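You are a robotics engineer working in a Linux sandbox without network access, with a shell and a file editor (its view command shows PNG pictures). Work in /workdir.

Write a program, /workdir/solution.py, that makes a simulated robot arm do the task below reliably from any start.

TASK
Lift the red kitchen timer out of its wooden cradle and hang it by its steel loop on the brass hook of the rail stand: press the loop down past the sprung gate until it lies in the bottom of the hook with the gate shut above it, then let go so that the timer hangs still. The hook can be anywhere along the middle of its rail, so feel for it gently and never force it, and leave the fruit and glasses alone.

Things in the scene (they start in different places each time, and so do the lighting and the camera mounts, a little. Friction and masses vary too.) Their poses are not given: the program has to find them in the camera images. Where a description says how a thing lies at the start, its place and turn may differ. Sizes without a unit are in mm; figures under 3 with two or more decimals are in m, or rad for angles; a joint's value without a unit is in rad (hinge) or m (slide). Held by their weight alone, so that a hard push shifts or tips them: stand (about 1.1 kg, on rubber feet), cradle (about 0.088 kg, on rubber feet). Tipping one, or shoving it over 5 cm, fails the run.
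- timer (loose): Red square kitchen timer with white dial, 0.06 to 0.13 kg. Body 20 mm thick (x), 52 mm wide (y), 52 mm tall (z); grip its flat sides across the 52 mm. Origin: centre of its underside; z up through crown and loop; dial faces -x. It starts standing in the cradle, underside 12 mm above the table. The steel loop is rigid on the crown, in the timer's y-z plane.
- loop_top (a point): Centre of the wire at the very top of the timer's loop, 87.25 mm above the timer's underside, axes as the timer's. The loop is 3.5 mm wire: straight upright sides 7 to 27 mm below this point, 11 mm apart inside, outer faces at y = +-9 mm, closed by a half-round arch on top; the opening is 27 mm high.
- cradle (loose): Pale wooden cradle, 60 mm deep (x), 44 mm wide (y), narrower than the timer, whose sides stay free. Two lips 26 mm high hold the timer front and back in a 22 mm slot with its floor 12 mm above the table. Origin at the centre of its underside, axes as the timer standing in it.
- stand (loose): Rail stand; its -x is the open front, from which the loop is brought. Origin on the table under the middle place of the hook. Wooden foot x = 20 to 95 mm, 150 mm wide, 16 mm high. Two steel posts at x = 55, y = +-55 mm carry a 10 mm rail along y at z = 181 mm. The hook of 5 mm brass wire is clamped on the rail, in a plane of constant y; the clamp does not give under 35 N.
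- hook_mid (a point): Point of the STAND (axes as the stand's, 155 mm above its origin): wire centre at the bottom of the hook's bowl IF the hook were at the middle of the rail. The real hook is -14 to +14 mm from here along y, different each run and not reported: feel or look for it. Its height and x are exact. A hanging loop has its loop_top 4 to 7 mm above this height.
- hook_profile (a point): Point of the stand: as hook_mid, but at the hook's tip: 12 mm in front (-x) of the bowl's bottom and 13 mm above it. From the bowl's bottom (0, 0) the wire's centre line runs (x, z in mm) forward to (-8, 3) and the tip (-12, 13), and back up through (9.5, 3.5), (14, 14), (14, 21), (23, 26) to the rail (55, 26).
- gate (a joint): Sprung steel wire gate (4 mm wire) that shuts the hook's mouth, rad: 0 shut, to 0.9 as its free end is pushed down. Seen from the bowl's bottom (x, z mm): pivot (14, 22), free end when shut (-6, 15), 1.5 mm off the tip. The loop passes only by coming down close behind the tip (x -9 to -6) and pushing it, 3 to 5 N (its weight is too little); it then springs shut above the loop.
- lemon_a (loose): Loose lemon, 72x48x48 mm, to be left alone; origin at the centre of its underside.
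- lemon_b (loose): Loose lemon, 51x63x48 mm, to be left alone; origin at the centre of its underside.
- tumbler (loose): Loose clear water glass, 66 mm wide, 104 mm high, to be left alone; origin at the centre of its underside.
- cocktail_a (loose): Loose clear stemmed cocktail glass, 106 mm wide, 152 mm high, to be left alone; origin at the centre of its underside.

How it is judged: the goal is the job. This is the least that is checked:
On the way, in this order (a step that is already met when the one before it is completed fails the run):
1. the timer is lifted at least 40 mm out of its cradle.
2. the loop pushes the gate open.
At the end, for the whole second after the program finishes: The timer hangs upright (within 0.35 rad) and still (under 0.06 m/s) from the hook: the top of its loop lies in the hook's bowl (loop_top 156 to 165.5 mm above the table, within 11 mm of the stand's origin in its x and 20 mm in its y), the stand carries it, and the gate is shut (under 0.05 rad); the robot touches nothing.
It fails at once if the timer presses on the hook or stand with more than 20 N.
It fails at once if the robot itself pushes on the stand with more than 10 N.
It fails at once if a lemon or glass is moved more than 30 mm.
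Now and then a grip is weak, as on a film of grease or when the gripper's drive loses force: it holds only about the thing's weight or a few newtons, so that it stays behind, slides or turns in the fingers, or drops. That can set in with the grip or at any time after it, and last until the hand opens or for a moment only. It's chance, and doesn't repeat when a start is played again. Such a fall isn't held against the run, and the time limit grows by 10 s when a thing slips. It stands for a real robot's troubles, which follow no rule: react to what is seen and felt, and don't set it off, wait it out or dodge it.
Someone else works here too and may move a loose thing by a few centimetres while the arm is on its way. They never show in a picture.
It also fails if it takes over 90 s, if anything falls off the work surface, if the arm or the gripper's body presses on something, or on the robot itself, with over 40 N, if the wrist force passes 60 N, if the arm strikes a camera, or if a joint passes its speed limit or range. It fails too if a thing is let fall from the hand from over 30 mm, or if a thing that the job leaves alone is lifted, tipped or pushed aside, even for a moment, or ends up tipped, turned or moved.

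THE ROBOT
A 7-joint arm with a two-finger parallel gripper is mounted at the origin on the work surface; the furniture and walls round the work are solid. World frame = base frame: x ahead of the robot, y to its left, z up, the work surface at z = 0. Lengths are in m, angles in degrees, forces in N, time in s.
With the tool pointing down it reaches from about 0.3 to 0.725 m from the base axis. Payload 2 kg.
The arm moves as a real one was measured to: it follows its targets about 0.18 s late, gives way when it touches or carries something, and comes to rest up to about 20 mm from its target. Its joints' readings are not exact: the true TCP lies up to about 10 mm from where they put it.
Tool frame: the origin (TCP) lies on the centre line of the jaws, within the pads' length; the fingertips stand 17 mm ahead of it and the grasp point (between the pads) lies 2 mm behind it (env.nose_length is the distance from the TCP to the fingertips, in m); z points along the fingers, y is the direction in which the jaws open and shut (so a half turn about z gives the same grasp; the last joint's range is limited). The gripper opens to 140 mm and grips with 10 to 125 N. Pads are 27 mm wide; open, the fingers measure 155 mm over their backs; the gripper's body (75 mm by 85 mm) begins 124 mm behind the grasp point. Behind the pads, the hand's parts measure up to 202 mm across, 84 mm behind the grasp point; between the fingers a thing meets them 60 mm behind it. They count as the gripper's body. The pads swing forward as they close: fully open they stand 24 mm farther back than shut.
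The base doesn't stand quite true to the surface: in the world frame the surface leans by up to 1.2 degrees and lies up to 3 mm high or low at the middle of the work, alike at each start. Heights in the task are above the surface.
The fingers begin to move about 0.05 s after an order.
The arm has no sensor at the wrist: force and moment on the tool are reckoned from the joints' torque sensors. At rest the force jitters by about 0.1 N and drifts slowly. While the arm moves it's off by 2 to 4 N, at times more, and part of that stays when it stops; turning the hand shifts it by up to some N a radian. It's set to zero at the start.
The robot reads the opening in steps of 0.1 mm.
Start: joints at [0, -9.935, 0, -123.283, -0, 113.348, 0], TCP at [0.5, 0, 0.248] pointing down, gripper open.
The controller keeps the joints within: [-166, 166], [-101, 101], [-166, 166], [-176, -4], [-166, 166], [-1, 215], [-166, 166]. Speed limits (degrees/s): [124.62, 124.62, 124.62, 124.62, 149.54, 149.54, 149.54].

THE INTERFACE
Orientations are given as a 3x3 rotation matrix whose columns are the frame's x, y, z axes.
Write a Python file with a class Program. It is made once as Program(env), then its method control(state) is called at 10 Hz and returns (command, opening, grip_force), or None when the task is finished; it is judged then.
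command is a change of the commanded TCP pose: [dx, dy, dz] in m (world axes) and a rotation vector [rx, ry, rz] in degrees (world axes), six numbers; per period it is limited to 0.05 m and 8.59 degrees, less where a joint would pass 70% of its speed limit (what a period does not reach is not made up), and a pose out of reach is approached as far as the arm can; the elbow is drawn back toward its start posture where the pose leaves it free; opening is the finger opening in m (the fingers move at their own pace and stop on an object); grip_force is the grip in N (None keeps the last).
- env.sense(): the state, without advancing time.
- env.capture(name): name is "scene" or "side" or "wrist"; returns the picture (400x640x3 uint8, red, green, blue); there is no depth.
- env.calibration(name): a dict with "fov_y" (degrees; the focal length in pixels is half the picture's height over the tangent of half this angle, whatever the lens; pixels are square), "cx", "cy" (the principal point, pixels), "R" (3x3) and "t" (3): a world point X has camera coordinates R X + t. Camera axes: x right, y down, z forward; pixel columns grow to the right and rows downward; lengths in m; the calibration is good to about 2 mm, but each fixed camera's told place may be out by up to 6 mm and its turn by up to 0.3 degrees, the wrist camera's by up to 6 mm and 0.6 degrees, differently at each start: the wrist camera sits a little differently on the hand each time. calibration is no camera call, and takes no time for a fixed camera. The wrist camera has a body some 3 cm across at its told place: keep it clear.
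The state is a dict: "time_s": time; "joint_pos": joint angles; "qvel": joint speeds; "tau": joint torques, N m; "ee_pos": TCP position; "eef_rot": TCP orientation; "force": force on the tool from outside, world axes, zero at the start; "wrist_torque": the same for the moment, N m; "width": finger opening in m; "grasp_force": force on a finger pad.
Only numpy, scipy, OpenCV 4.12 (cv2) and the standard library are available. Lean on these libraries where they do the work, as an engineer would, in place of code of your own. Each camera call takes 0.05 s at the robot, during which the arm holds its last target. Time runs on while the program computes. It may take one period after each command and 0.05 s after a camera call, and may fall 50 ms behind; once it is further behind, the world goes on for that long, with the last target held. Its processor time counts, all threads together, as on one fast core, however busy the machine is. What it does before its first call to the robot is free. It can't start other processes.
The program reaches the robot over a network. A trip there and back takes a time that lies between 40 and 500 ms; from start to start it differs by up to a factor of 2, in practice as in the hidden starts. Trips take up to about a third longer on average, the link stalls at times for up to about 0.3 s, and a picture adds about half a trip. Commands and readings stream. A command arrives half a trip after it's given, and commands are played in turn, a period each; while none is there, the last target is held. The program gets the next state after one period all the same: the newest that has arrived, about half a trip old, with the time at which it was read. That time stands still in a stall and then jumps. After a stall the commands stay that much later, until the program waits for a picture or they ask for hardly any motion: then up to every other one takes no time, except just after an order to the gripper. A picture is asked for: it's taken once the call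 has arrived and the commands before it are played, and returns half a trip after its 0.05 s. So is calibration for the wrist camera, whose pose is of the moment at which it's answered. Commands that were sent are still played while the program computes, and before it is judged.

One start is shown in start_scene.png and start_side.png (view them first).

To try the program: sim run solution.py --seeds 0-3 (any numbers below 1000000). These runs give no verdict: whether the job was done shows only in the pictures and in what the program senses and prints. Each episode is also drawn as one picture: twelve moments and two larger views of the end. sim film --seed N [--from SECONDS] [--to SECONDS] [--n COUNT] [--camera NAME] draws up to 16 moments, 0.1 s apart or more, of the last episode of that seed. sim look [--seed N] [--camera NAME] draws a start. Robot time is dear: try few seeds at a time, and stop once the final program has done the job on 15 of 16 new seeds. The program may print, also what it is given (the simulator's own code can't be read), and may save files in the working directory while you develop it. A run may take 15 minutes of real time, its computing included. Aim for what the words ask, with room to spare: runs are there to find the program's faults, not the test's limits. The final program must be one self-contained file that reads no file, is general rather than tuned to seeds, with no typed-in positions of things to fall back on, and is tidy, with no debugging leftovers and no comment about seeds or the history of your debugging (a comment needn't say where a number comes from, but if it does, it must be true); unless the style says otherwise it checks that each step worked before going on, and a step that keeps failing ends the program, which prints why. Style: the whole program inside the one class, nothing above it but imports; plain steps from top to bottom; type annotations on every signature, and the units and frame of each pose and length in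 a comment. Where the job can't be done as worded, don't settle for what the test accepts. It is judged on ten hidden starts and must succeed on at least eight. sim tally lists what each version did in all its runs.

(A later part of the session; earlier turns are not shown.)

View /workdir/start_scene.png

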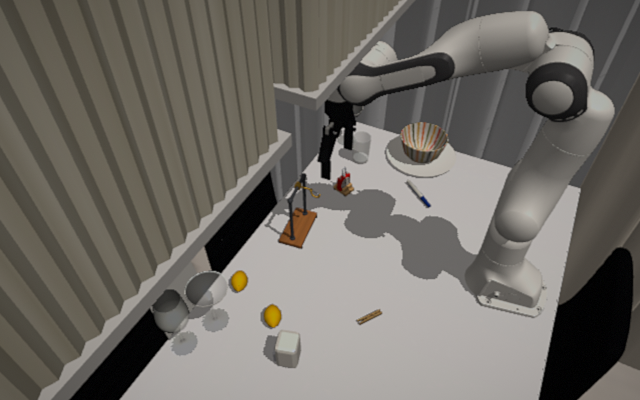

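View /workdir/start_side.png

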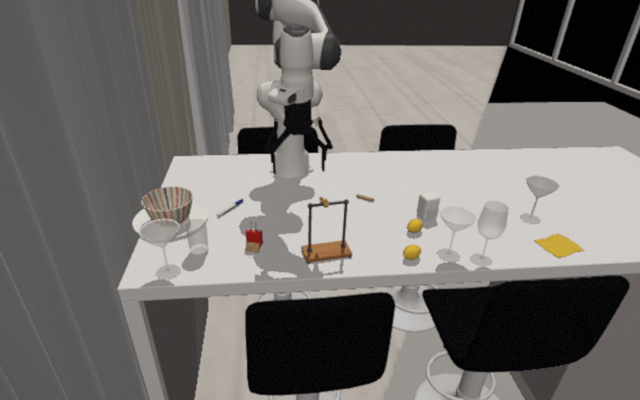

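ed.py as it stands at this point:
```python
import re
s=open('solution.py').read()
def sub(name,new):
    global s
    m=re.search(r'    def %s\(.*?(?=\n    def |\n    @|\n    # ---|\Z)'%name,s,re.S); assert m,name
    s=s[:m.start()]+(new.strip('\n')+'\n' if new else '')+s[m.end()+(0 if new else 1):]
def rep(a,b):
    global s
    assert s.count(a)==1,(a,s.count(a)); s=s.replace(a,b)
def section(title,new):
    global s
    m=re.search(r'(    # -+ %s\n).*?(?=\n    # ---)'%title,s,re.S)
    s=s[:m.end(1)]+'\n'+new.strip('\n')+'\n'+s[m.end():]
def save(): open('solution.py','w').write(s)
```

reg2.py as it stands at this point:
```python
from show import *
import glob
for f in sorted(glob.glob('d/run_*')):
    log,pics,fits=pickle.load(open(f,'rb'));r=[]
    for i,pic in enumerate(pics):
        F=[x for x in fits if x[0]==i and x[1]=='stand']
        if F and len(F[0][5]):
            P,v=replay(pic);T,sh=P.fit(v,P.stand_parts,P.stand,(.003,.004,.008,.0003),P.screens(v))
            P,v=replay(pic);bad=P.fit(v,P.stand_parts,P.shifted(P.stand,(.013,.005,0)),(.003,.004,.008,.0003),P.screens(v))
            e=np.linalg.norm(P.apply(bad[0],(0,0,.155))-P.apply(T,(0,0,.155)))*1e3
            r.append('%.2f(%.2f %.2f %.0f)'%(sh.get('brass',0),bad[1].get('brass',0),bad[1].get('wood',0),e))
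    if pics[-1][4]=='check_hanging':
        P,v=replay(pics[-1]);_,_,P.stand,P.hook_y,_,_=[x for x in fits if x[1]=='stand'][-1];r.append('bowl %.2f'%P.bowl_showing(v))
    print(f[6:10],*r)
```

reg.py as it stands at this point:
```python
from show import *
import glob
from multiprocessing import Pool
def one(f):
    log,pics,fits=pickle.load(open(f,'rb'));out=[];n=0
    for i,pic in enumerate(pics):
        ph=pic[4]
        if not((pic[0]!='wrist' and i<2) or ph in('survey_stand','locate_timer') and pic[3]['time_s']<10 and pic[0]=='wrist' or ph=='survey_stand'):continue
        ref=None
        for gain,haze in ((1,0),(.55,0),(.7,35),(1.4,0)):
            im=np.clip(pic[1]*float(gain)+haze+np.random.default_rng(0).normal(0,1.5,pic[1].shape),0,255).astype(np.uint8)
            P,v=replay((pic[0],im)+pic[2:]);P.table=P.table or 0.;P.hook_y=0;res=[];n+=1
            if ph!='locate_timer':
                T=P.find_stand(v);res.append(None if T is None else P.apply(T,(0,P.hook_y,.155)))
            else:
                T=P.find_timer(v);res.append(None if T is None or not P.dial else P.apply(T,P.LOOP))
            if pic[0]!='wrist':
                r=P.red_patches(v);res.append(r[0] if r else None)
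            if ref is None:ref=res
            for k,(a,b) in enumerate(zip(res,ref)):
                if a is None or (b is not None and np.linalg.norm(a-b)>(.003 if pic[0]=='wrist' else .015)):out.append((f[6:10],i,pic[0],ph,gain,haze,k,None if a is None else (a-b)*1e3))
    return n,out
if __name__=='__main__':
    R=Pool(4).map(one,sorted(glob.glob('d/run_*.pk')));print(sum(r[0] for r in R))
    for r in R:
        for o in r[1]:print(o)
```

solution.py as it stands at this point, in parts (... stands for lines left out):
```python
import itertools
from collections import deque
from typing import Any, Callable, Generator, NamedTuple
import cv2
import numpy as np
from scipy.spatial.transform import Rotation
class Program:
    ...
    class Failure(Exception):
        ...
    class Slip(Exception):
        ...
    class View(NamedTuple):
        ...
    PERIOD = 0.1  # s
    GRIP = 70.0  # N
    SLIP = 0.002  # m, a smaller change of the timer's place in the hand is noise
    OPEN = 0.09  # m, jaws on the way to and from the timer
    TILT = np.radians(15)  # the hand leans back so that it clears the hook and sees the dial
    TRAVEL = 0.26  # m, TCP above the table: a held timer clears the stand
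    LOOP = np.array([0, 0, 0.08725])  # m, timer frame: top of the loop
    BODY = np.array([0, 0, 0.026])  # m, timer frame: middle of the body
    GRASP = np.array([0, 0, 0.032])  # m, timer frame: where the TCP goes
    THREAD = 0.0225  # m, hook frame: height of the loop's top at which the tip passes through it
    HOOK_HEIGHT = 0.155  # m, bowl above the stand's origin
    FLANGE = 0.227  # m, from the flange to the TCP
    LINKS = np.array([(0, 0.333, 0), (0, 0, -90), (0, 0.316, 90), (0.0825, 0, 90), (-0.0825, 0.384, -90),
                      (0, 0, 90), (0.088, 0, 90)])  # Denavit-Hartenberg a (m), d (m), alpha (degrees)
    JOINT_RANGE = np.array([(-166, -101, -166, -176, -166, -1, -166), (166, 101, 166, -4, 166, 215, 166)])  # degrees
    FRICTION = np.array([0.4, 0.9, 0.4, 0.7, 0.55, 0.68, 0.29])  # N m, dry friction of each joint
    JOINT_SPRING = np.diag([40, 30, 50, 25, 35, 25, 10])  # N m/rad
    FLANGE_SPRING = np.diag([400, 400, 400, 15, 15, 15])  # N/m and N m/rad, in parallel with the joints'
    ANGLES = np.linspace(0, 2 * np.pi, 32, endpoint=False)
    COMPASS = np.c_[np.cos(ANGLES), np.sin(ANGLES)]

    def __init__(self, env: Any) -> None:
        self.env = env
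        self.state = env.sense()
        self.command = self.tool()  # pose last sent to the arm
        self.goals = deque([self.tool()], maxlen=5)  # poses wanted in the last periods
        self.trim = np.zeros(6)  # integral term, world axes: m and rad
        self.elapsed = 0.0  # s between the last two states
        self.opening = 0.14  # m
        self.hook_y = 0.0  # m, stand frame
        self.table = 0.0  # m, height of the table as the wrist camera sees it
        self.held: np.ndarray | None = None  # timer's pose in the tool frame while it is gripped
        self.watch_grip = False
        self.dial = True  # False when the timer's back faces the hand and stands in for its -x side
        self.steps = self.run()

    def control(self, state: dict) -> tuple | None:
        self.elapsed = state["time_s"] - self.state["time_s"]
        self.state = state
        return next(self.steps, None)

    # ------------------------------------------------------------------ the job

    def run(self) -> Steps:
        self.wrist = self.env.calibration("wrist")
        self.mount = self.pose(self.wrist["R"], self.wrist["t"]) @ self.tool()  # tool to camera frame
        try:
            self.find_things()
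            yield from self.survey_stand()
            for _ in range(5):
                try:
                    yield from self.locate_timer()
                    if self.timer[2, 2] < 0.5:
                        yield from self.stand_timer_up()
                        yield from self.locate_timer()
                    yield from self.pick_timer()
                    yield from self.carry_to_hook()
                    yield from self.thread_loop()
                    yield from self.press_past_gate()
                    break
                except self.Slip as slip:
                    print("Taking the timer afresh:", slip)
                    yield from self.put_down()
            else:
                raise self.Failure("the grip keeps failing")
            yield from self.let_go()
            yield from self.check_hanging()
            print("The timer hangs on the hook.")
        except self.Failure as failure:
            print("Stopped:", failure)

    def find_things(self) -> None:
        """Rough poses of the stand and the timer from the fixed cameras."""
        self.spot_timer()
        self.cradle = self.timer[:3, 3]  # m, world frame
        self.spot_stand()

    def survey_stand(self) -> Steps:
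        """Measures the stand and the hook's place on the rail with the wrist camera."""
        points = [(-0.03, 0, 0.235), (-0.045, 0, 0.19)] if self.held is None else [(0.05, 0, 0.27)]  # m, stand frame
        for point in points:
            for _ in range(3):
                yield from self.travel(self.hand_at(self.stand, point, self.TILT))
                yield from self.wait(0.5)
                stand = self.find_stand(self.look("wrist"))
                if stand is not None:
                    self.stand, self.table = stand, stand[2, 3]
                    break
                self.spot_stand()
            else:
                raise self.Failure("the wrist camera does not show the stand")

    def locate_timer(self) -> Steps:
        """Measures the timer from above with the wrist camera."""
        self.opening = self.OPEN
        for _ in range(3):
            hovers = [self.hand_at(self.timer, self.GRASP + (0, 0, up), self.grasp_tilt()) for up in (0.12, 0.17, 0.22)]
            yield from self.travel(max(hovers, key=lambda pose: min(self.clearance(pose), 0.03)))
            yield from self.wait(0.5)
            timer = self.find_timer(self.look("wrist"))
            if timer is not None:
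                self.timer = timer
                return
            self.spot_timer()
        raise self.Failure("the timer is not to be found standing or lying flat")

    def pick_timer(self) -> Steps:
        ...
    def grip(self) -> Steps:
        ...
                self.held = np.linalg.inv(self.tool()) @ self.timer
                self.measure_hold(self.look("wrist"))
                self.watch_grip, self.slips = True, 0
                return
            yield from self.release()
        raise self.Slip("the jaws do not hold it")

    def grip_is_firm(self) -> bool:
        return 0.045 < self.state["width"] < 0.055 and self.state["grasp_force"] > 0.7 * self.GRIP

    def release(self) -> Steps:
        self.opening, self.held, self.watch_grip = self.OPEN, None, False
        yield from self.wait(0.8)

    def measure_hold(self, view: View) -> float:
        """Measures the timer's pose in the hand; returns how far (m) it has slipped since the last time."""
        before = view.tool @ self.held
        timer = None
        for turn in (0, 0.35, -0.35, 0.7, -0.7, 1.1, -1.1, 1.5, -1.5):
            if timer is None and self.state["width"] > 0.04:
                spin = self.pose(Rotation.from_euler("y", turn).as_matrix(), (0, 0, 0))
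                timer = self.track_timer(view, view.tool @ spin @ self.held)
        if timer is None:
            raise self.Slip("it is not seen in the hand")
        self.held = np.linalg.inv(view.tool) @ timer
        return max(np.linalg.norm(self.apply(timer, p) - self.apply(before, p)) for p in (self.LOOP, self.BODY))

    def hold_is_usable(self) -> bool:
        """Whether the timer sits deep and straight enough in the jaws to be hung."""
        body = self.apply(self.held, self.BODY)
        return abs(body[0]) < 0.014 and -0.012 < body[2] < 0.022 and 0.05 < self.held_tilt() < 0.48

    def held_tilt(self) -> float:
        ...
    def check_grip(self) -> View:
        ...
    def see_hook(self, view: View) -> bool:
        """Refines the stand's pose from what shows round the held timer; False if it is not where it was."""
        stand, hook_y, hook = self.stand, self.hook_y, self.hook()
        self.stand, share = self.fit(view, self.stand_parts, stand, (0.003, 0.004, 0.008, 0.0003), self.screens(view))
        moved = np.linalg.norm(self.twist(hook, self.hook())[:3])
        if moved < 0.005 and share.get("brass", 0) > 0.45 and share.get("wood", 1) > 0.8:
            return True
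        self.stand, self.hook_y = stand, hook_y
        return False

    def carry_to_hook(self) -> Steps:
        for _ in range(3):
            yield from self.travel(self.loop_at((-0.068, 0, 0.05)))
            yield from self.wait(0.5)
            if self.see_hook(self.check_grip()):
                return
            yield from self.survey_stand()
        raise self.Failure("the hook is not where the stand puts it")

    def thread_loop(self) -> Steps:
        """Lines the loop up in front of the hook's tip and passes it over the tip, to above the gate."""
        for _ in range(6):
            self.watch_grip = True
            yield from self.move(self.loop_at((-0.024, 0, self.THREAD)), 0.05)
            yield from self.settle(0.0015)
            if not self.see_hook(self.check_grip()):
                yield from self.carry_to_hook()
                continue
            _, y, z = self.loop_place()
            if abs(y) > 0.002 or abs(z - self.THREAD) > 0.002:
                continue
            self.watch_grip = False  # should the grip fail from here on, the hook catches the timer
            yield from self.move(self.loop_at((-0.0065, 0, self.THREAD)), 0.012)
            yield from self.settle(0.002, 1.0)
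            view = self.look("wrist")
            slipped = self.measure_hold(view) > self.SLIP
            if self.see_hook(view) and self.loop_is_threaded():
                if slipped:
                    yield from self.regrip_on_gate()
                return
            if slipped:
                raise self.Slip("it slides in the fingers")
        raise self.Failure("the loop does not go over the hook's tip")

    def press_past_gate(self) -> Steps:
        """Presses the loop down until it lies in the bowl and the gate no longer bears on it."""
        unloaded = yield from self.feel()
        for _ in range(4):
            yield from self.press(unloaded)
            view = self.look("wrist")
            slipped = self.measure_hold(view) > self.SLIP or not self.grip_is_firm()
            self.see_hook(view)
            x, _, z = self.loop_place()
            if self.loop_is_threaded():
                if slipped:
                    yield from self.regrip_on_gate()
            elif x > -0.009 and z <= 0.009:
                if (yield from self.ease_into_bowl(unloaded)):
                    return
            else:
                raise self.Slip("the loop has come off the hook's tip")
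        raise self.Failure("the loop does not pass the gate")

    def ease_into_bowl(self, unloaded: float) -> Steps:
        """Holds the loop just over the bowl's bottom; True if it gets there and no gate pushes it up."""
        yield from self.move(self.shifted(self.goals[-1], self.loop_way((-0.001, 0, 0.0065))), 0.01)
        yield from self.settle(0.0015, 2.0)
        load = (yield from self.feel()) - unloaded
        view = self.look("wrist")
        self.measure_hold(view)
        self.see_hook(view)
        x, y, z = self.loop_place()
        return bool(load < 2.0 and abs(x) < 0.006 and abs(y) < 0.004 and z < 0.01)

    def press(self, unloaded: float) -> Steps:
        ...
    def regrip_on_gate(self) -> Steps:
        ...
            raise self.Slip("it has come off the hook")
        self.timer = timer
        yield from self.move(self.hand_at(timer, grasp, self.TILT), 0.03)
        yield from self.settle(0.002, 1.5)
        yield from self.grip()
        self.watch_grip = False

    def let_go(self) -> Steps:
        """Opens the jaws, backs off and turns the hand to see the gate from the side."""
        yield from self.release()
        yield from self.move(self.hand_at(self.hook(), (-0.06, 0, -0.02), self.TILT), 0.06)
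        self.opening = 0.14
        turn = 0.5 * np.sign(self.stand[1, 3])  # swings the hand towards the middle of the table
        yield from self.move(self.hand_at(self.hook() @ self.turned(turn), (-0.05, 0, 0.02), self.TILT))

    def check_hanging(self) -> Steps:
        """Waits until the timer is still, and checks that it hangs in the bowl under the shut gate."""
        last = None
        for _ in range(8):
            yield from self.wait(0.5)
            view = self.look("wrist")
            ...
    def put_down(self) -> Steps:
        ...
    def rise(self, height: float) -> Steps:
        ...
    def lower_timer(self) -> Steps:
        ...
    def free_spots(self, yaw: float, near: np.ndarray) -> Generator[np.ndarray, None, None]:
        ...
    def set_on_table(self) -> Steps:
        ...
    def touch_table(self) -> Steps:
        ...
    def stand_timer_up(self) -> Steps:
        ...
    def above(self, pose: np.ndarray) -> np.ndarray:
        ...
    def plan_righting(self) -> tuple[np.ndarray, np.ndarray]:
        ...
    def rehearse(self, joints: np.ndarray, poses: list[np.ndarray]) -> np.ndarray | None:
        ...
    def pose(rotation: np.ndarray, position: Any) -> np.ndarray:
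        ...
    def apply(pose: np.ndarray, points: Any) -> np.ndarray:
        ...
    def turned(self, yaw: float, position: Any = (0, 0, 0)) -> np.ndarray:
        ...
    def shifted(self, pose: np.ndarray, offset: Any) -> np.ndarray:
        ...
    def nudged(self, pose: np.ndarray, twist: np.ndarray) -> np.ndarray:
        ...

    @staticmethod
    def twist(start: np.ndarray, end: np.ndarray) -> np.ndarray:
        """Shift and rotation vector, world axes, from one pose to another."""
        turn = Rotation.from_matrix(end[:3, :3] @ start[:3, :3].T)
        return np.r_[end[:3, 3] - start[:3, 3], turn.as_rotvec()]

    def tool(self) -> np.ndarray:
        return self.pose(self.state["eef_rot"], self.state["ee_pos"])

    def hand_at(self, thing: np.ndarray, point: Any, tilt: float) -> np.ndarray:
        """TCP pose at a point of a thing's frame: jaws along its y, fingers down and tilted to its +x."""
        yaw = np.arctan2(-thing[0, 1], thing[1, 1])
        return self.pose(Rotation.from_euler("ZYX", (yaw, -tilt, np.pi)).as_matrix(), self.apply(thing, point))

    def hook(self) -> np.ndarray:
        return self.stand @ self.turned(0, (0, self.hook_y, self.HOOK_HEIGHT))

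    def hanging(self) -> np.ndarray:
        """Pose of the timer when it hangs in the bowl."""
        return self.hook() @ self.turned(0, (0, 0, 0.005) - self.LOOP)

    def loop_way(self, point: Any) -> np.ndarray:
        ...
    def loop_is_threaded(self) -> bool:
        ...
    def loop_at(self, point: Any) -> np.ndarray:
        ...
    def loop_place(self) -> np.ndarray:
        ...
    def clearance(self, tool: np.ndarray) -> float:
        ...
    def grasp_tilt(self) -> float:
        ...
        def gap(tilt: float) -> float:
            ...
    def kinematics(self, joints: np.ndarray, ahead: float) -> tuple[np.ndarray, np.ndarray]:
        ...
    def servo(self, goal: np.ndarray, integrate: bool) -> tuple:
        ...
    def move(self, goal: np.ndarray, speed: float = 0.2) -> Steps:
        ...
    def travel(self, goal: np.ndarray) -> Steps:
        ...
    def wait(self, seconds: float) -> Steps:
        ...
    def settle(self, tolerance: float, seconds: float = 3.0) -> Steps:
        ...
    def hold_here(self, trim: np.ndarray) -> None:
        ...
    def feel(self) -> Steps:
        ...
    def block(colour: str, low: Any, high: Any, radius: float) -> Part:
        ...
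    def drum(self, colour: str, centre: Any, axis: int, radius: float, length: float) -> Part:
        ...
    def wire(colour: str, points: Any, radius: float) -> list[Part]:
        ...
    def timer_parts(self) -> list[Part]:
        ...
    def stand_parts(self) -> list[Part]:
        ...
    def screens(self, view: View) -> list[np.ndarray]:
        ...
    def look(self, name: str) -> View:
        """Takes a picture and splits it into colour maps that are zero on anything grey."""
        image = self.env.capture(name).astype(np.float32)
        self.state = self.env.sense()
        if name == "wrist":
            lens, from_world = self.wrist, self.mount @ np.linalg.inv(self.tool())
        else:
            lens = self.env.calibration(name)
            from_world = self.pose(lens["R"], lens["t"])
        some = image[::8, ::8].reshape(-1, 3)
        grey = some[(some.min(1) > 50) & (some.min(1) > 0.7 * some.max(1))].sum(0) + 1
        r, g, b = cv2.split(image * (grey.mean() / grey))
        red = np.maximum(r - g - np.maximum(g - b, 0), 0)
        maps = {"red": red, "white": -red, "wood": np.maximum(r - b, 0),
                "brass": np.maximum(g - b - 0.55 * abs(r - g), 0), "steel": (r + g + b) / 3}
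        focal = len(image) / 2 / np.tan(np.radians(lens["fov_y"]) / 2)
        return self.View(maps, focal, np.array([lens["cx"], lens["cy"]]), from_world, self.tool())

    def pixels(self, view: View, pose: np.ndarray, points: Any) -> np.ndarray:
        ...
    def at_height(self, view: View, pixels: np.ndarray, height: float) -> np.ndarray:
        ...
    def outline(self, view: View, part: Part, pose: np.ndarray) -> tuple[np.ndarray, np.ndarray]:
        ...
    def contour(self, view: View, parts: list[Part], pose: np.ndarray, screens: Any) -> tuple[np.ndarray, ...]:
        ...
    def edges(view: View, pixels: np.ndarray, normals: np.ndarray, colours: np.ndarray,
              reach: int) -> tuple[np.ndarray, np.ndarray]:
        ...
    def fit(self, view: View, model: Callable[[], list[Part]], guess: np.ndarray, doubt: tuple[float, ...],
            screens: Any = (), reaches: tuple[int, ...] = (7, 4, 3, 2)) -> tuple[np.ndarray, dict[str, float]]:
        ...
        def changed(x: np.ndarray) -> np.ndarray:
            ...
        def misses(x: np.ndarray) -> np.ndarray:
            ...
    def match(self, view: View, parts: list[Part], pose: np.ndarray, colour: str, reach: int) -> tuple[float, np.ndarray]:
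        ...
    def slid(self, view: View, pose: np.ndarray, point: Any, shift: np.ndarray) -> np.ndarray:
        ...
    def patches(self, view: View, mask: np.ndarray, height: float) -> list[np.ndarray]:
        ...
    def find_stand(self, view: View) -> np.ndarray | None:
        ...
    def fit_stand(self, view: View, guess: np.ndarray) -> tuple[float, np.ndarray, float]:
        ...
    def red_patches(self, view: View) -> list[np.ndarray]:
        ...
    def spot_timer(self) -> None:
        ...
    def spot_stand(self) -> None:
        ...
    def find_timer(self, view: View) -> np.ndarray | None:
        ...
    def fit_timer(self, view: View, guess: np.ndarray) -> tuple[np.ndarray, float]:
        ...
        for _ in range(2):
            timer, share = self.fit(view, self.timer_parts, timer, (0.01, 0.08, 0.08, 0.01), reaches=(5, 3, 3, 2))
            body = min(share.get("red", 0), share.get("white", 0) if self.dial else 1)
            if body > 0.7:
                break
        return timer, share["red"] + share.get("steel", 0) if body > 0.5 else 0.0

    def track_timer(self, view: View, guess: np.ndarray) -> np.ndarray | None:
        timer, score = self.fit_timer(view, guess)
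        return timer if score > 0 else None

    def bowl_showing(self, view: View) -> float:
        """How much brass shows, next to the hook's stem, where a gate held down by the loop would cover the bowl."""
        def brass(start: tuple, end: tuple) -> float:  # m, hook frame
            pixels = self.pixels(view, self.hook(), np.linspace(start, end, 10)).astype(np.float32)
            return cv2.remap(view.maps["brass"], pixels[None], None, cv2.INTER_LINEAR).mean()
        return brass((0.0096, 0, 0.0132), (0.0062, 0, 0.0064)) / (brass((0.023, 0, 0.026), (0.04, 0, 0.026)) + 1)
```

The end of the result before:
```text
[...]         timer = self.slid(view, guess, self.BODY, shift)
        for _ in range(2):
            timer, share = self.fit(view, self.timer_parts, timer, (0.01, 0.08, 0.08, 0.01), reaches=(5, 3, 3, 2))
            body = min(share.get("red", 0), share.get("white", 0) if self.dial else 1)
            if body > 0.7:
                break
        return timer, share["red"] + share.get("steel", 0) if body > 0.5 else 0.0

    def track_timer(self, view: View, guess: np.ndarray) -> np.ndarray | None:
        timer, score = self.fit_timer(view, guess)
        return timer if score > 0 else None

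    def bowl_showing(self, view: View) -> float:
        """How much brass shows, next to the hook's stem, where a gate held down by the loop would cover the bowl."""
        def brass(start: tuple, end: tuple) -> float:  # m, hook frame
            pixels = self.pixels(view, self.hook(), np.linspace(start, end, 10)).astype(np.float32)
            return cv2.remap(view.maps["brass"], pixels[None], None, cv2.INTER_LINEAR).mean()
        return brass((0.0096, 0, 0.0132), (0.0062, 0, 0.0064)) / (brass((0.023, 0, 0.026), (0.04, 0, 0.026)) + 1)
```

```bash
cd /workdir; python3 - <<'E'
from ed import *
sub('__init__','''
    def __init__(self, env: Any) -> None:
        self.env = env
        self.wrist = env.calibration("wrist")
        self.state = env.sense()
        self.mount = self.pose(self.wrist["R"], self.wrist["t"]) @ self.tool()  # tool frame to wrist camera frame
        self.command = self.tool()  # TCP pose last sent to the arm
        self.goals = deque([self.tool()], maxlen=5)  # TCP poses wanted in the last periods
        self.trim = np.zeros(6)  # integral term, world axes: m and rad
        self.elapsed = 0.0  # s between the last two states
        self.opening = self.WIDE  # m
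        self.table = 0.0  # m, world z of the table as the wrist camera sees it
        self.stand: np.ndarray | None = None  # pose
        self.hook_y = 0.0  # m, stand frame: the hook's place on the rail
        self.cradle: np.ndarray | None = None  # m, world frame
        self.timer: np.ndarray | None = None  # pose in which the timer was last seen at rest
        self.dial = True  # False when the timer's back faces the hand and stands in for its -x side
        self.held: np.ndarray | None = None  # timer's pose in the tool frame while it is gripped
        self.watch_grip = False  # whether a slack grip breaks off the present move
        self.slips = 0  # seen since the jaws closed
        self.steps = self.run()
''')
rep('''        self.wrist = self.env.calibration("wrist")
        self.mount = self.pose(self.wrist["R"], self.wrist["t"]) @ self.tool()  # tool to camera frame
''','''        """The whole job, from top to bottom."""
''')
rep("if self.timer[2, 2] < 0.5:","if self.timer[2, 2] < 0.5:  # it lies flat after a fall")
rep("self.cradle = self.timer[:3, 3]  # m, world frame","self.cradle = self.timer[:3, 3]")
rep("    TILT =","    WIDE = 0.14  # m, jaws out of the camera's way\n    TILT =")
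rep('''        points = [(-0.03, 0, 0.235), (-0.045, 0, 0.19)] if self.held is None else [(0.05, 0, 0.27)]  # m, stand frame
        for point in points:''','''        # TCP, m, stand frame; a held timer hides the stand unless the hand is right above it
        for point in [(-0.03, 0, 0.235), (-0.045, 0, 0.19)] if self.held is None else [(0.05, 0, 0.27)]:''')
rep('''            hovers = [self.hand_at(self.timer, self.GRASP + (0, 0, up), self.grasp_tilt()) for up in (0.12, 0.17, 0.22)]
''','''            tilt, heights = self.grasp_tilt(), (0.12, 0.17, 0.22)  # rad; m above the grasp
            hovers = [self.hand_at(self.timer, self.GRASP + (0, 0, up), tilt) for up in heights]
''')
rep("and 0.05 < self.held_tilt() < 0.48","and -0.05 < self.held_tilt() < 0.48")
rep("body = self.apply(self.held, self.BODY)\n","body = self.apply(self.held, self.BODY)  # m, tool frame\n")
rep('''    def grip_is_firm(self) -> bool:
''','''    def grip_is_firm(self) -> bool:
        """Whether the jaws are the timer's width (m) apart and press as ordered."""
''')
rep('''    def release(self) -> Steps:
''','''    def release(self) -> Steps:
        """Opens the jaws."""
''')
rep("-1.1, 1.5, -1.5):\n            if timer is None and","-1.1, 1.5, -1.5):  # rad, about the jaws' axis\n            if timer is None and")
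rep('''    def carry_to_hook(self) -> Steps:
''','''    def carry_to_hook(self) -> Steps:
        """Brings the timer in front of the hook; measures the stand again if it has been moved."""
''')
rep("(-0.068, 0, 0.05)))","(-0.068, 0, 0.05)))  # m, hook frame")
rep("self.THREAD)), 0.05)","self.THREAD)), 0.05)  # m, hook frame")
rep("self.THREAD)), 0.012)","self.THREAD)), 0.012)  # m, hook frame")
rep("self.hook())[:3])\n        if moved < 0.005 and share.get(\"brass\", 0) > 0.45","self.hook())[:3])  # m\n        if moved < 0.005 and share.get(\"brass\", 0) > 0.35")
rep('''        raise self.Failure("the loop does not pass the gate")''','''        if self.loop_is_threaded():
            raise self.Failure("the loop does not pass the gate")
        print("The loop is down in the hook but still feels loaded; looking at it with the jaws open.")''')
rep("        unloaded = yield from self.feel()\n        for _ in range(4):","        unloaded = yield from self.feel()  # N\n        for _ in range(4):")
rep('''        yield from self.move(self.shifted(self.goals[-1], self.loop_way((-0.001, 0, 0.0065))), 0.01)
''','''        yield from self.move(self.shifted(self.goals[-1], self.loop_way((-0.001, 0, 0.0065))), 0.01)  # m, hook frame
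''')
rep("load = (yield from self.feel()) - unloaded","load = (yield from self.feel()) - unloaded  # N")
s_=open('solution.py').read()
sub('let_go','''
    def let_go(self) -> Steps:
        """Opens the jaws, backs off and turns the hand to see the gate from the side."""
        yield from self.release()
        yield from self.move(self.hand_at(self.hook(), (-0.06, 0, -0.02), self.TILT), 0.06)  # m, hook frame
        aside = self.hook() @ self.turned(0.5 * np.sign(self.stand[1, 3]))  # swings the hand to the table's middle
        yield from self.move(self.hand_at(aside, (-0.05, 0, 0.02), self.TILT))  # m, turned hook frame
        self.opening = self.WIDE
''')
rep('''"brass": np.maximum(g - b - 0.55 * abs(r - g), 0), "steel": (r + g + b) / 3}''','''"brass": brass, "steel": (r + g + b) / 3}''')
rep('''        maps = {"red": red,''','''        brass = np.maximum(g - b - 0.55 * abs(r - g), 0) * ((b > 0.28 * g) | (g < 70))  # a lemon has less blue
        maps = {"red": red,''')
rep("Takes a picture and splits it into colour maps that are zero on anything grey.","Takes a picture and splits it into maps of how strongly each colour shows; steel's is the brightness.")
rep('''    def track_timer(self, view: View, guess: np.ndarray) -> np.ndarray | None:
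''','''    def track_timer(self, view: View, guess: np.ndarray) -> np.ndarray | None:
        """The timer's pose near a guess, or None if it is not there."""
''')
rep('''    def tool(self) -> np.ndarray:
''','''    def tool(self) -> np.ndarray:
        """The TCP's pose as last read."""
''')
rep('''    def hook(self) -> np.ndarray:
''','''    def hook(self) -> np.ndarray:
        """The hook frame's pose."""
''')
rep("How much brass shows, next to the hook's stem, where a gate held down by the loop would cover the bowl.","How much brass shows, relative to the hook's stem, where a held-down gate would cover the bowl.")
save()
import ed
ed.s=re.sub(r'(= self\.loop_place\(\))\n',r'\1  # m, hook frame\n',ed.s);save()
E
python3 reg2.py | sed 's/([^)]*)//g'; OMP_NUM_THREADS=1 python3 reg.py; sed -n 312,720p solution.py
```

```text
1102 0.93 0.91 0.98 0.79 0.88
1138 0.63 0.84 0.90 0.83 0.89 bowl 0.28
1279 0.71 0.83 0.80 0.91 0.98 0.96 bowl 0.79
2163 0.78 0.94 0.95 0.97 0.94 bowl 0.57
2742 0.98 0.97 0.99 0.99 0.99 bowl 0.70
2853 0.89 0.93 0.97 0.97 0.97 bowl 0.34
3544 0.89 0.87 0.87 0.91 0.90 bowl 0.34
3771 0.95 0.91 0.91 0.91 0.97 bowl 0.46
5839
5995 0.66 0.62 0.92 0.66 0.88 bowl 0.43
6074 0.73 0.89 0.94 0.97 0.95 bowl 0.56
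6277 0.79 0.76 0.89 0.88 0.90 0.91 bowl 0.49
6484 0.74 0.81 0.93 0.89 0.84 0.87 bowl 0.56
6640 0.65 0.60 0.67 0.82 0.72 0.81 bowl 0.48
6781 0.80 0.91 0.93 0.98 0.97 bowl 0.53
7194 0.81 0.91 0.96 0.95 0.88 bowl 0.29
7235 0.77 0.89 0.93 0.77 0.91 0.93 bowl 0.36
7560 0.90 0.85 0.96 0.84 0.69
7629 0.91 0.93 0.96 0.80 0.95 0.98 bowl 1.92
7810
7936 0.84 0.75 0.80 0.88 0.88 0.92 bowl 0.32
8057 0.94 0.96 0.98 0.98 1.00 bowl 0.26
420
('1279', 1, 'scene', '', 1.4, 0, 0, None)
                break
        self.hold_here(trim)
        yield from self.wait(0.5)

    def regrip_on_gate(self) -> Steps:
        """Lets the timer hang between the hook's tip and the gate for a moment and grips it afresh."""
        notch = np.array([-0.009, 0, 0.017])  # m, hook frame
        yield from self.move(self.shifted(self.goals[-1], self.loop_way(notch)), 0.01)
        yield from self.settle(0.0015, 1.0)
        self.measure_hold(self.look("wrist"))
        if not self.loop_is_threaded():
            raise self.Slip("it slides in the fingers")
        grasp = self.GRASP + (0, self.held[1, 3], 0)  # keeps the jaws centred as they were
        yield from self.release()
        yield from self.wait(0.5)
        timer = self.track_timer(self.look("wrist"), self.hook() @ self.turned(0, notch - self.LOOP))
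        if timer is None:
            raise self.Slip("it has come off the hook")
        self.timer = timer
        yield from self.move(self.hand_at(timer, grasp, self.TILT), 0.03)
        yield from self.settle(0.002, 1.5)
        yield from self.grip()
        self.watch_grip = False

    def let_go(self) -> Steps:
        """Opens the jaws, backs off and turns the hand to see the gate from the side."""
        yield from self.release()
        yield from self.move(self.hand_at(self.hook(), (-0.06, 0, -0.02), self.TILT), 0.06)  # m, hook frame
        aside = self.hook() @ self.turned(0.5 * np.sign(self.stand[1, 3]))  # swings the hand to the table's middle
        yield from self.move(self.hand_at(aside, (-0.05, 0, 0.02), self.TILT))  # m, turned hook frame
        self.opening = self.WIDE

    def check_hanging(self) -> Steps:
        """Waits until the timer is still, and checks that it hangs in the bowl under the shut gate."""
        last = None
        for _ in range(8):
            yield from self.wait(0.5)
            view = self.look("wrist")
            self.stand, _ = self.fit(view, self.stand_parts, self.stand, (0.006, 0.01, 0.01, 0.0003), reaches=(12, 7, 4, 3, 2))
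            timer = self.track_timer(view, self.hanging())
            if timer is None:
                continue
            timer = np.linalg.inv(self.hook()) @ timer  # hook frame
            if last is not None and np.linalg.norm(self.twist(last, timer)[:3]) < 0.002:
                x, y, z = self.apply(timer, self.LOOP)
                if max(abs(x), abs(y)) > 0.008 or z > 0.01 or timer[2, 2] < np.cos(0.25):
                    raise self.Failure("the timer does not hang upright in the bowl")
                if self.bowl_showing(view) < 0.12:
                    raise self.Failure("the gate seems to be held open")
                return
            last = timer
        raise self.Failure("the timer is not seen hanging still")

    # ------------------------------------------------------------------ after a slip

    def put_down(self) -> Steps:
        """Puts the timer down if it is still in the hand, opens the jaws and clears off."""
        self.watch_grip, placed = False, False
        try:
            if self.held is not None:
                self.measure_hold(self.look("wrist"))
                yield from self.lower_timer()
                placed = self.timer[2, 2] > 0.95
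        except self.Slip:
            pass  # it has fallen
        yield from self.release()
        yield from self.rise(0.13)
        if not placed:
            yield from self.wait(0.5)
            self.spot_timer()

    def rise(self, height: float) -> Steps:
        """Straight up until the TCP is at least a height above the table."""
        goal = self.goals[-1]
        yield from self.move(self.shifted(goal, (0, 0, max(0, self.table + height - goal[2, 3]))), 0.12)

    def lower_timer(self) -> Steps:
        """Lowers the timer back where it stood if it has hardly left, else onto a free spot of the table."""
        foot = (self.tool() @ self.held)[:3, 3]
        way = self.timer[:3, 3] - foot
        if np.linalg.norm(way[:2]) < 0.005 and foot[2] < self.table + 0.026:
            yield from self.move(self.shifted(self.tool(), way), 0.03)
            yield from self.wait(0.4)
            return
        x, y, z = self.loop_place()  # m, hook frame
        if x > -0.02 and np.hypot(y, z) < 0.04:
            if x > -0.012:
                yield from self.move(self.shifted(self.goals[-1], self.loop_way((x, y, self.THREAD))), 0.015)
                yield from self.settle(0.002, 1.0)
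            yield from self.move(self.shifted(self.goals[-1], -0.035 * self.stand[:3, 0]), 0.03)
        yaw = np.arctan2(self.tool()[0, 1], -self.tool()[1, 1])
        tilt = np.clip(self.held_tilt(), -0.4, 0.4)
        for spot in self.free_spots(yaw, self.state["ee_pos"]):
            yield from self.rise(0.1)
            yield from self.travel(self.hand_at(spot, (0, 0, 0.09), tilt))
            yield from self.set_on_table()
            return
        raise self.Failure("there is no room to put the timer down")

    def free_spots(self, yaw: float, near: np.ndarray) -> Generator[np.ndarray, None, None]:
        """Upright poses on the table, nearest first, where the timer can be gripped clear of stand and cradle."""
        places = itertools.product(np.arange(0.4, 0.61, 0.04), np.linspace(-0.18, 0.18, 10))  # m, world frame
        for place in sorted(places, key=lambda p: np.linalg.norm(p - near[:2])):
            spot = self.turned(yaw, (*place, self.table))
            if np.linalg.norm(place - self.cradle[:2]) > 0.11 and all(
                    self.clearance(self.hand_at(spot, (0, 0, up), self.TILT)) > 0.03 for up in (0.03, 0.09, 0.15)):
                yield spot

    def set_on_table(self) -> Steps:
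        """Lowers the held timer until it meets the table."""
        yield from self.wait(0.4)
        self.measure_hold(self.look("wrist"))
        corners = self.block("", (-10, -26, 0), (10, 26, 52), 0)[1]
        gap = self.apply(self.tool() @ self.held, corners)[:, 2].min() - self.table
        yield from self.move(self.shifted(self.tool(), (0, 0, 0.006 - gap)), 0.06)
        yield from self.touch_table()
        self.timer = self.tool() @ self.held

    def touch_table(self) -> Steps:
        """Creeps down until the hand feels the table, 25 mm at most, and rests there."""
        yield from self.wait(0.3)
        unloaded, trim = (yield from self.feel()), self.trim
        for _ in range(25):
            yield self.servo(self.shifted(self.goals[-1], (0, 0, -0.001)), True)
            if self.state["force"][2] - unloaded > 3.5:
                break
        self.hold_here(trim)

    def stand_timer_up(self) -> Steps:
        """Grips the lying timer from its loop's end, turns it upright and stands it on the table."""
        grasp, spot = self.plan_righting()
        yield from self.rise(self.TRAVEL)
        yield from self.move(self.above(self.timer @ grasp))
        yield from self.move(self.shifted(self.timer @ grasp, (0, 0, 0.05)))
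        yield from self.settle(0.003, 1.0)
        timer = self.track_timer(self.look("wrist"), self.timer)
        if timer is None:
            raise self.Slip("it no longer lies where it did")
        self.timer, self.opening = timer, 0.075
        yield from self.move(self.shifted(timer @ grasp, (0, 0, 0.004)), 0.06)
        yield from self.touch_table()
        yield from self.move(self.shifted(self.goals[-1], (0, 0, 0.006)), 0.02)
        yield from self.grip()
        self.watch_grip = False
        yield from self.rise(self.TRAVEL)
        upright = spot @ np.linalg.inv(self.held)
        yield from self.move(self.above(upright))
        yield from self.move(self.shifted(upright, (0, 0, 0.04)))
        yield from self.settle(0.003, 1.0)
        yield from self.set_on_table()
        yield from self.release()
        yield from self.rise(self.TRAVEL)

    def above(self, pose: np.ndarray) -> np.ndarray:
        """The TCP pose at travelling height."""
        return self.shifted(pose, (0, 0, self.table + self.TRAVEL - pose[2, 3]))

    def plan_righting(self) -> tuple[np.ndarray, np.ndarray]:
        """A grasp (TCP pose in the timer's frame) and an upright pose between which the arm can turn the timer."""
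        spots = [spot for yaw in (1.5, -1.5, 1.1, -1.1)
                 for spot in itertools.islice(self.free_spots(yaw, np.array([0.5, 0.1 * np.sign(yaw)])), 0, 12, 2)]
        for tilt, flip in itertools.product(np.radians([55, 62, 48]), (0, np.pi)):
            grasp = self.hand_at(np.eye(4), (-0.012, 0, 0.032), tilt) @ self.turned(flip)
            pick = self.timer @ grasp
            joints = self.rehearse(self.state["joint_pos"], [self.above(self.tool()), self.above(pick), pick, self.above(pick)])
            for spot in spots if joints is not None else ():
                place = spot @ grasp
                if self.rehearse(joints, [self.above(place), place]) is not None:
                    return grasp, spot
        raise self.Failure("the timer has fallen where the arm cannot stand it up")

    def rehearse(self, joints: np.ndarray, poses: list[np.ndarray]) -> np.ndarray | None:
        """The joints (degrees) after straight moves through TCP poses; None if the arm cannot make them safely."""
        for goal in poses:
            start = self.kinematics(joints, self.FLANGE)[0]
            way = self.twist(start, goal)
            for s in np.linspace(0, 1, int(np.linalg.norm(way * (25, 25, 25, 6, 6, 6))) + 2)[1:]:
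                target = self.nudged(start, way * s)
                for _ in range(3):
                    reached, jacobian = self.kinematics(joints, self.FLANGE)
                    miss = self.twist(reached, target)
                    joints = joints + np.degrees(np.linalg.pinv(jacobian, 0.02) @ miss)
                wrist = self.apply(target, (0, 0, -0.3))
                if (np.linalg.norm(miss) > 0.003 or (joints < self.JOINT_RANGE[0] + 4).any()
                        or (joints > self.JOINT_RANGE[1] - 4).any() or self.clearance(target) < 0.008
                        or (abs(wrist[1]) > 0.27 and wrist[2] < 0.27)):  # tall things stand to the sides
                    return None
        return joints

    # ------------------------------------------------------------------ geometry

    @staticmethod
    def pose(rotation: np.ndarray, position: Any) -> np.ndarray:
        pose = np.eye(4)
        pose[:3, :3], pose[:3, 3] = rotation, position
        return pose

    @staticmethod
    def apply(pose: np.ndarray, points: Any) -> np.ndarray:
        return np.asarray(points) @ pose[:3, :3].T + pose[:3, 3]

    def turned(self, yaw: float, position: Any = (0, 0, 0)) -> np.ndarray:
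        """An upright pose."""
        return self.pose(Rotation.from_euler("z", yaw).as_matrix(), position)

    def shifted(self, pose: np.ndarray, offset: Any) -> np.ndarray:
        """The pose moved by an offset in world axes."""
        return self.pose(pose[:3, :3], pose[:3, 3] + offset)

    def nudged(self, pose: np.ndarray, twist: np.ndarray) -> np.ndarray:
        """The pose moved and turned about its origin by a twist in world axes."""
        return self.pose(Rotation.from_rotvec(twist[3:]).as_matrix() @ pose[:3, :3], pose[:3, 3] + twist[:3])

    @staticmethod
    def twist(start: np.ndarray, end: np.ndarray) -> np.ndarray:
        """Shift and rotation vector, world axes, from one pose to another."""
        turn = Rotation.from_matrix(end[:3, :3] @ start[:3, :3].T)
        return np.r_[end[:3, 3] - start[:3, 3], turn.as_rotvec()]

    def tool(self) -> np.ndarray:
        """The TCP's pose as last read."""
        return self.pose(self.state["eef_rot"], self.state["ee_pos"])

    def hand_at(self, thing: np.ndarray, point: Any, tilt: float) -> np.ndarray:
        """TCP pose at a point of a thing's frame: jaws along its y, fingers down and tilted to its +x."""
        yaw = np.arctan2(-thing[0, 1], thing[1, 1])
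        return self.pose(Rotation.from_euler("ZYX", (yaw, -tilt, np.pi)).as_matrix(), self.apply(thing, point))

    def hook(self) -> np.ndarray:
        """The hook frame's pose."""
        return self.stand @ self.turned(0, (0, self.hook_y, self.HOOK_HEIGHT))

    def hanging(self) -> np.ndarray:
        """Pose of the timer when it hangs in the bowl."""
        return self.hook() @ self.turned(0, (0, 0, 0.005) - self.LOOP)

    def loop_way(self, point: Any) -> np.ndarray:
        """Shift, world axes, that takes the held timer's loop to a point of the hook frame."""
        return self.apply(self.hook(), point) - self.apply(self.goals[-1] @ self.held, self.LOOP)

    def loop_is_threaded(self) -> bool:
        """Whether the held loop's top is behind the hook's tip and on or above the gate."""
        x, y, z = self.loop_place()  # m, hook frame
        return -0.0128 < x < 0.002 and abs(y) < 0.004 and 0.009 < z < 0.027

    def loop_at(self, point: Any) -> np.ndarray:
        """TCP pose that holds the timer upright with the loop's top at a point of the hook frame."""
        return self.hook() @ self.turned(0, point - self.LOOP) @ np.linalg.inv(self.held)

    def loop_place(self) -> np.ndarray:
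        """Top of the held timer's loop, hook frame."""
        return self.apply(np.linalg.inv(self.hook()) @ self.tool() @ self.held, self.LOOP)

    def clearance(self, tool: np.ndarray) -> float:
        """Gap between the stand and the half-open hand with its camera at a TCP pose."""
        along = np.linspace(0, 1, 12)[:, None]
        bars = [((55, -55, 0), (55, -55, 181)), ((55, 55, 0), (55, 55, 181)), ((55, -55, 181), (55, 55, 181)),
                ((-12, 0, 165), (55, 0, 190)), ((25, -70, 8), (25, 70, 8)), ((90, -70, 8), (90, 70, 8))]  # mm, stand frame
        points = np.vstack([(1 - along) * a + along * b for a, b in bars]) / 1000
        points = self.apply(np.linalg.inv(tool) @ self.stand, points)
        boxes = [((0, 0, -0.02), (0.014, 0.06, 0.04)), ((0, 0, -0.09), (0.02, 0.09, 0.04)),
                 ((0, 0, -0.18), (0.045, 0.045, 0.055)), ((0, 0, -0.32), (0.07, 0.07, 0.085)),
                 (np.linalg.inv(self.mount)[:3, 3], (0.02, 0.02, 0.02))]  # centres and half sizes, tool frame
        if self.held is not None:
            boxes.append((self.apply(self.held, self.BODY), (0.016, 0.026, 0.03)))
        return min(np.linalg.norm(np.maximum(abs(points - c) - h, 0), axis=1).min() for c, h in boxes) - 0.012

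    def grasp_tilt(self) -> float:
        """The largest tilt at which the hand comes down on the timer well clear of the stand."""
        def gap(tilt: float) -> float:
            poses = [self.hand_at(self.timer, self.GRASP + (0, 0, up), tilt) for up in np.arange(0, 0.2, 0.03)]
            return min(0.025, *map(self.clearance, poses))
        return max(self.TILT * np.array([1, 2 / 3, 1 / 3, 0]), key=gap)

    # ------------------------------------------------------------------ motion

    def kinematics(self, joints: np.ndarray, ahead: float) -> tuple[np.ndarray, np.ndarray]:
        """Pose and Jacobian (world axes, per rad) of a point ahead of the flange, for joints in degrees."""
        turns = Rotation.from_euler("XZ", np.c_[self.LINKS[:, 2], joints], degrees=True).as_matrix()
        links = [self.pose(turn, turn[:, 2] * d + (a, 0, 0)) for turn, (a, d, _) in zip(turns, self.LINKS)]
        frames = np.array(list(itertools.accumulate(links, np.matmul)))
        end = frames[-1] @ self.turned(0, (0, 0, 0.107 + ahead))
        axes = frames[:, :3, 2]
        return end, np.c_[np.cross(axes, end[:3, 3] - frames[:, :3, 3]), axes].T

    def servo(self, goal: np.ndarray, integrate: bool) -> tuple:
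        """One command towards a TCP pose, with a lead that beats the joints' friction and an integral term."""
        if self.watch_grip and not self.grip_is_firm():
            raise self.Slip("the grip has gone slack")
        self.goals.append(goal)
        tool = self.tool()
        at_tcp, at_flange = (self.kinematics(self.state["joint_pos"], ahead)[1] for ahead in (self.FLANGE, 0.0))
        give = at_tcp @ np.linalg.inv(self.JOINT_SPRING + at_flange.T @ self.FLANGE_SPRING @ at_flange)  # twist per N m
        joint_error = np.linalg.pinv(at_tcp, 0.01) @ self.twist(tool, goal)
        lead = give @ (0.7 * self.FRICTION * np.clip(joint_error / np.radians(0.12), -1, 1))
        if integrate:
            rate = self.twist(tool, self.goals[0]) + 0.3 * lead
            bound = np.repeat([0.025, 0.06], 3)
            self.trim = np.clip(self.trim + min(self.elapsed, 0.15) * rate, -bound, bound)
        step = self.twist(self.command, self.nudged(goal, self.trim + lead))
        step /= max(1, np.linalg.norm(step[:3]) / 0.04, np.linalg.norm(step[3:]) / 0.12)
        self.command = self.nudged(self.command, step)
        return np.r_[step[:3], np.degrees(step[3:])], self.opening, self.GRIP

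    def move(self, goal: np.ndarray, speed: float = 0.2) -> Steps:
        """A straight, smooth move of the TCP at a mean speed in m/s."""
        start = self.goals[-1]
        way = self.twist(start, goal)
        seconds = max(np.linalg.norm(way[:3]) / speed, np.linalg.norm(way[3:]) / 0.6, 0.2)
        for s in np.linspace(0, 1, int(np.ceil(seconds / self.PERIOD)) + 1)[1:]:
            yield self.servo(self.nudged(start, way * s * s * (3 - 2 * s)), False)

    def travel(self, goal: np.ndarray) -> Steps:
        """Moves to a TCP pose, over the stand if the straight way comes close to it."""
        start = self.goals[-1]
        way = self.twist(start, goal)
        gaps = [self.clearance(self.nudged(start, way * s)) for s in np.linspace(0, 1, 16)]
        if min(gaps) < min(0.045, gaps[0] - 0.004, gaps[-1] - 0.004):
            for end in (start, goal):
                yield from self.move(self.shifted(end, (0, 0, max(0, self.table + self.TRAVEL - end[2, 3]))))
        yield from self.move(goal)

    def wait(self, seconds: float) -> Steps:
        for _ in range(round(seconds / self.PERIOD)):
            yield self.servo(self.goals[-1], False)

    def settle(self, tolerance: float, seconds: float = 3.0) -> Steps:
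        """Holds the goal until the TCP rests within the tolerance (m) or the time is up."""
        yield from self.wait(0.4)
        count = 0
        for _ in range(round(seconds / self.PERIOD)):
            error = np.linalg.norm(self.goals[-1][:3, 3] - self.state["ee_pos"])
            count = count + 1 if error < tolerance else 0
            if count == 2:
                return
            yield self.servo(self.goals[-1], True)

    def hold_here(self, trim: np.ndarray) -> None:
        """Ends a push: the present pose becomes the goal and the integral term is put back."""
        self.trim = trim
        self.goals.extend([self.tool()] * self.goals.maxlen)

    def feel(self) -> Steps:
        """Holds still and returns the mean upward force on the hand, N."""
        readings = []
        for _ in range(3):
            yield from self.wait(self.PERIOD)
            readings.append(self.state["force"][2])
        return np.mean(readings)

    # ------------------------------------------------------------------ models

    @staticmethod
    def block(colour: str, low: Any, high: Any, radius: float) -> Part:
        """A box with rounded edges, from its corners in mm."""
        corners = itertools.product(*[(a + radius, b - radius) for a, b in zip(low, high)])
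        return colour, np.array(list(corners)) / 1000, radius / 1000

    def drum(self, colour: str, centre: Any, axis: int, radius: float, length: float) -> Part:
        """A cylinder along an axis, from its sizes in mm."""
        ring = np.roll(np.c_[0 * self.ANGLES, self.COMPASS], axis, 1) * radius + centre
        half = np.eye(3)[axis] * length / 2
        return colour, np.r_[ring - half, ring + half] / 1000, 0.0

    @staticmethod
    def wire(colour: str, points: Any, radius: float) -> list[Part]:
        """A round wire through points, from its sizes in mm."""
        return [(colour, np.array(pair) / 1000, radius / 1000) for pair in itertools.pairwise(points)]

    def timer_parts(self) -> list[Part]:
        """The timer in its own frame, sized as its outlines show in pictures; later parts hide earlier ones."""
        arch = [(0, 7.25 * np.cos(a), 80 + 7.25 * np.sin(a)) for a in np.linspace(0, np.pi, 7)]
        return [self.block("red", (-9.85, -25.65, 0.9), (9.85, 25.65, 52), 5),
                *([self.drum("white", (-10.7, 0, 26.6), 0, 22.45, 1.4)] if self.dial else []),
                *[self.drum("white", (0, y, 53.5), 2, 3, 3) for y in (-18, 18)],
                self.drum("", (0, 0, 55), 2, 5, 6),
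                *self.wire("steel", [(0, 7.25, 61), *arch, (0, -7.25, 61)], 1.75)]

    def stand_parts(self) -> list[Part]:
        """The stand in its own frame; later parts hide earlier ones."""
        y = self.hook_y * 1000
        parts = [self.block("wood", (20, -75, 1.5), (95, 75, 16), 4.75)]
        for side in (-55, 55):
            parts += self.wire("steel", [(55, side, 25), (55, side, 181)], 5)
            parts += self.wire("steel", [(55, side, 181)] * 2, 8.5)
            parts += [self.drum("", (55, side, 19), 2, 9, 10)]
        profile = [(-12, 13), (-8, 3), (0, 0), (9.5, 3.5), (14, 14), (14, 21), (23, 26), (55, 26)]
        return [*parts, *self.wire("steel", [(55, -55, 181), (55, 55, 181)], 5),
                *self.wire("brass", [(x, y, 155 + z) for x, z in profile], 2.5),
                self.drum("brass", (14, y, 177), 1, 3, 9.5),
                self.drum("brass", (55, y, 181), 1, 10.2, 12.5),
                self.drum("brass", (55, y, 192.5), 2, 4.5, 8),
                *self.wire("", [(12, y, 176.3), (-5, y, 170.3)], 2.8)]

    def screens(self, view: View) -> list[np.ndarray]:
        """Outlines, in pixels, of the palm, the fingers and the held timer."""
        half = self.state["width"] * 500  # mm
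        parts = [self.block("", (-18, -40, -150), (18, 40, -128), 0)]
        for side in (-1, 1):
            for y, z, x in (((half - 1, half + 12), (-55, 20), 16), ((half - 3, half + 42), (-125, -45), 19)):
                parts.append(self.block("", (-x, side * y[0], z[0]), (x, side * y[1], z[1]), 0))
        outlines = [self.outline(view, part, view.tool)[1] for part in parts]
        return outlines + [self.outline(view, (c, p, r + 0.001), view.tool @ self.held)[1] for c, p, r in self.timer_parts()]

    # ------------------------------------------------------------------ vision

    def look(self, name: str) -> View:
        """Takes a picture and splits it into maps of how strongly each colour shows; steel's is the brightness."""
        image = self.env.capture(name).astype(np.float32)
```

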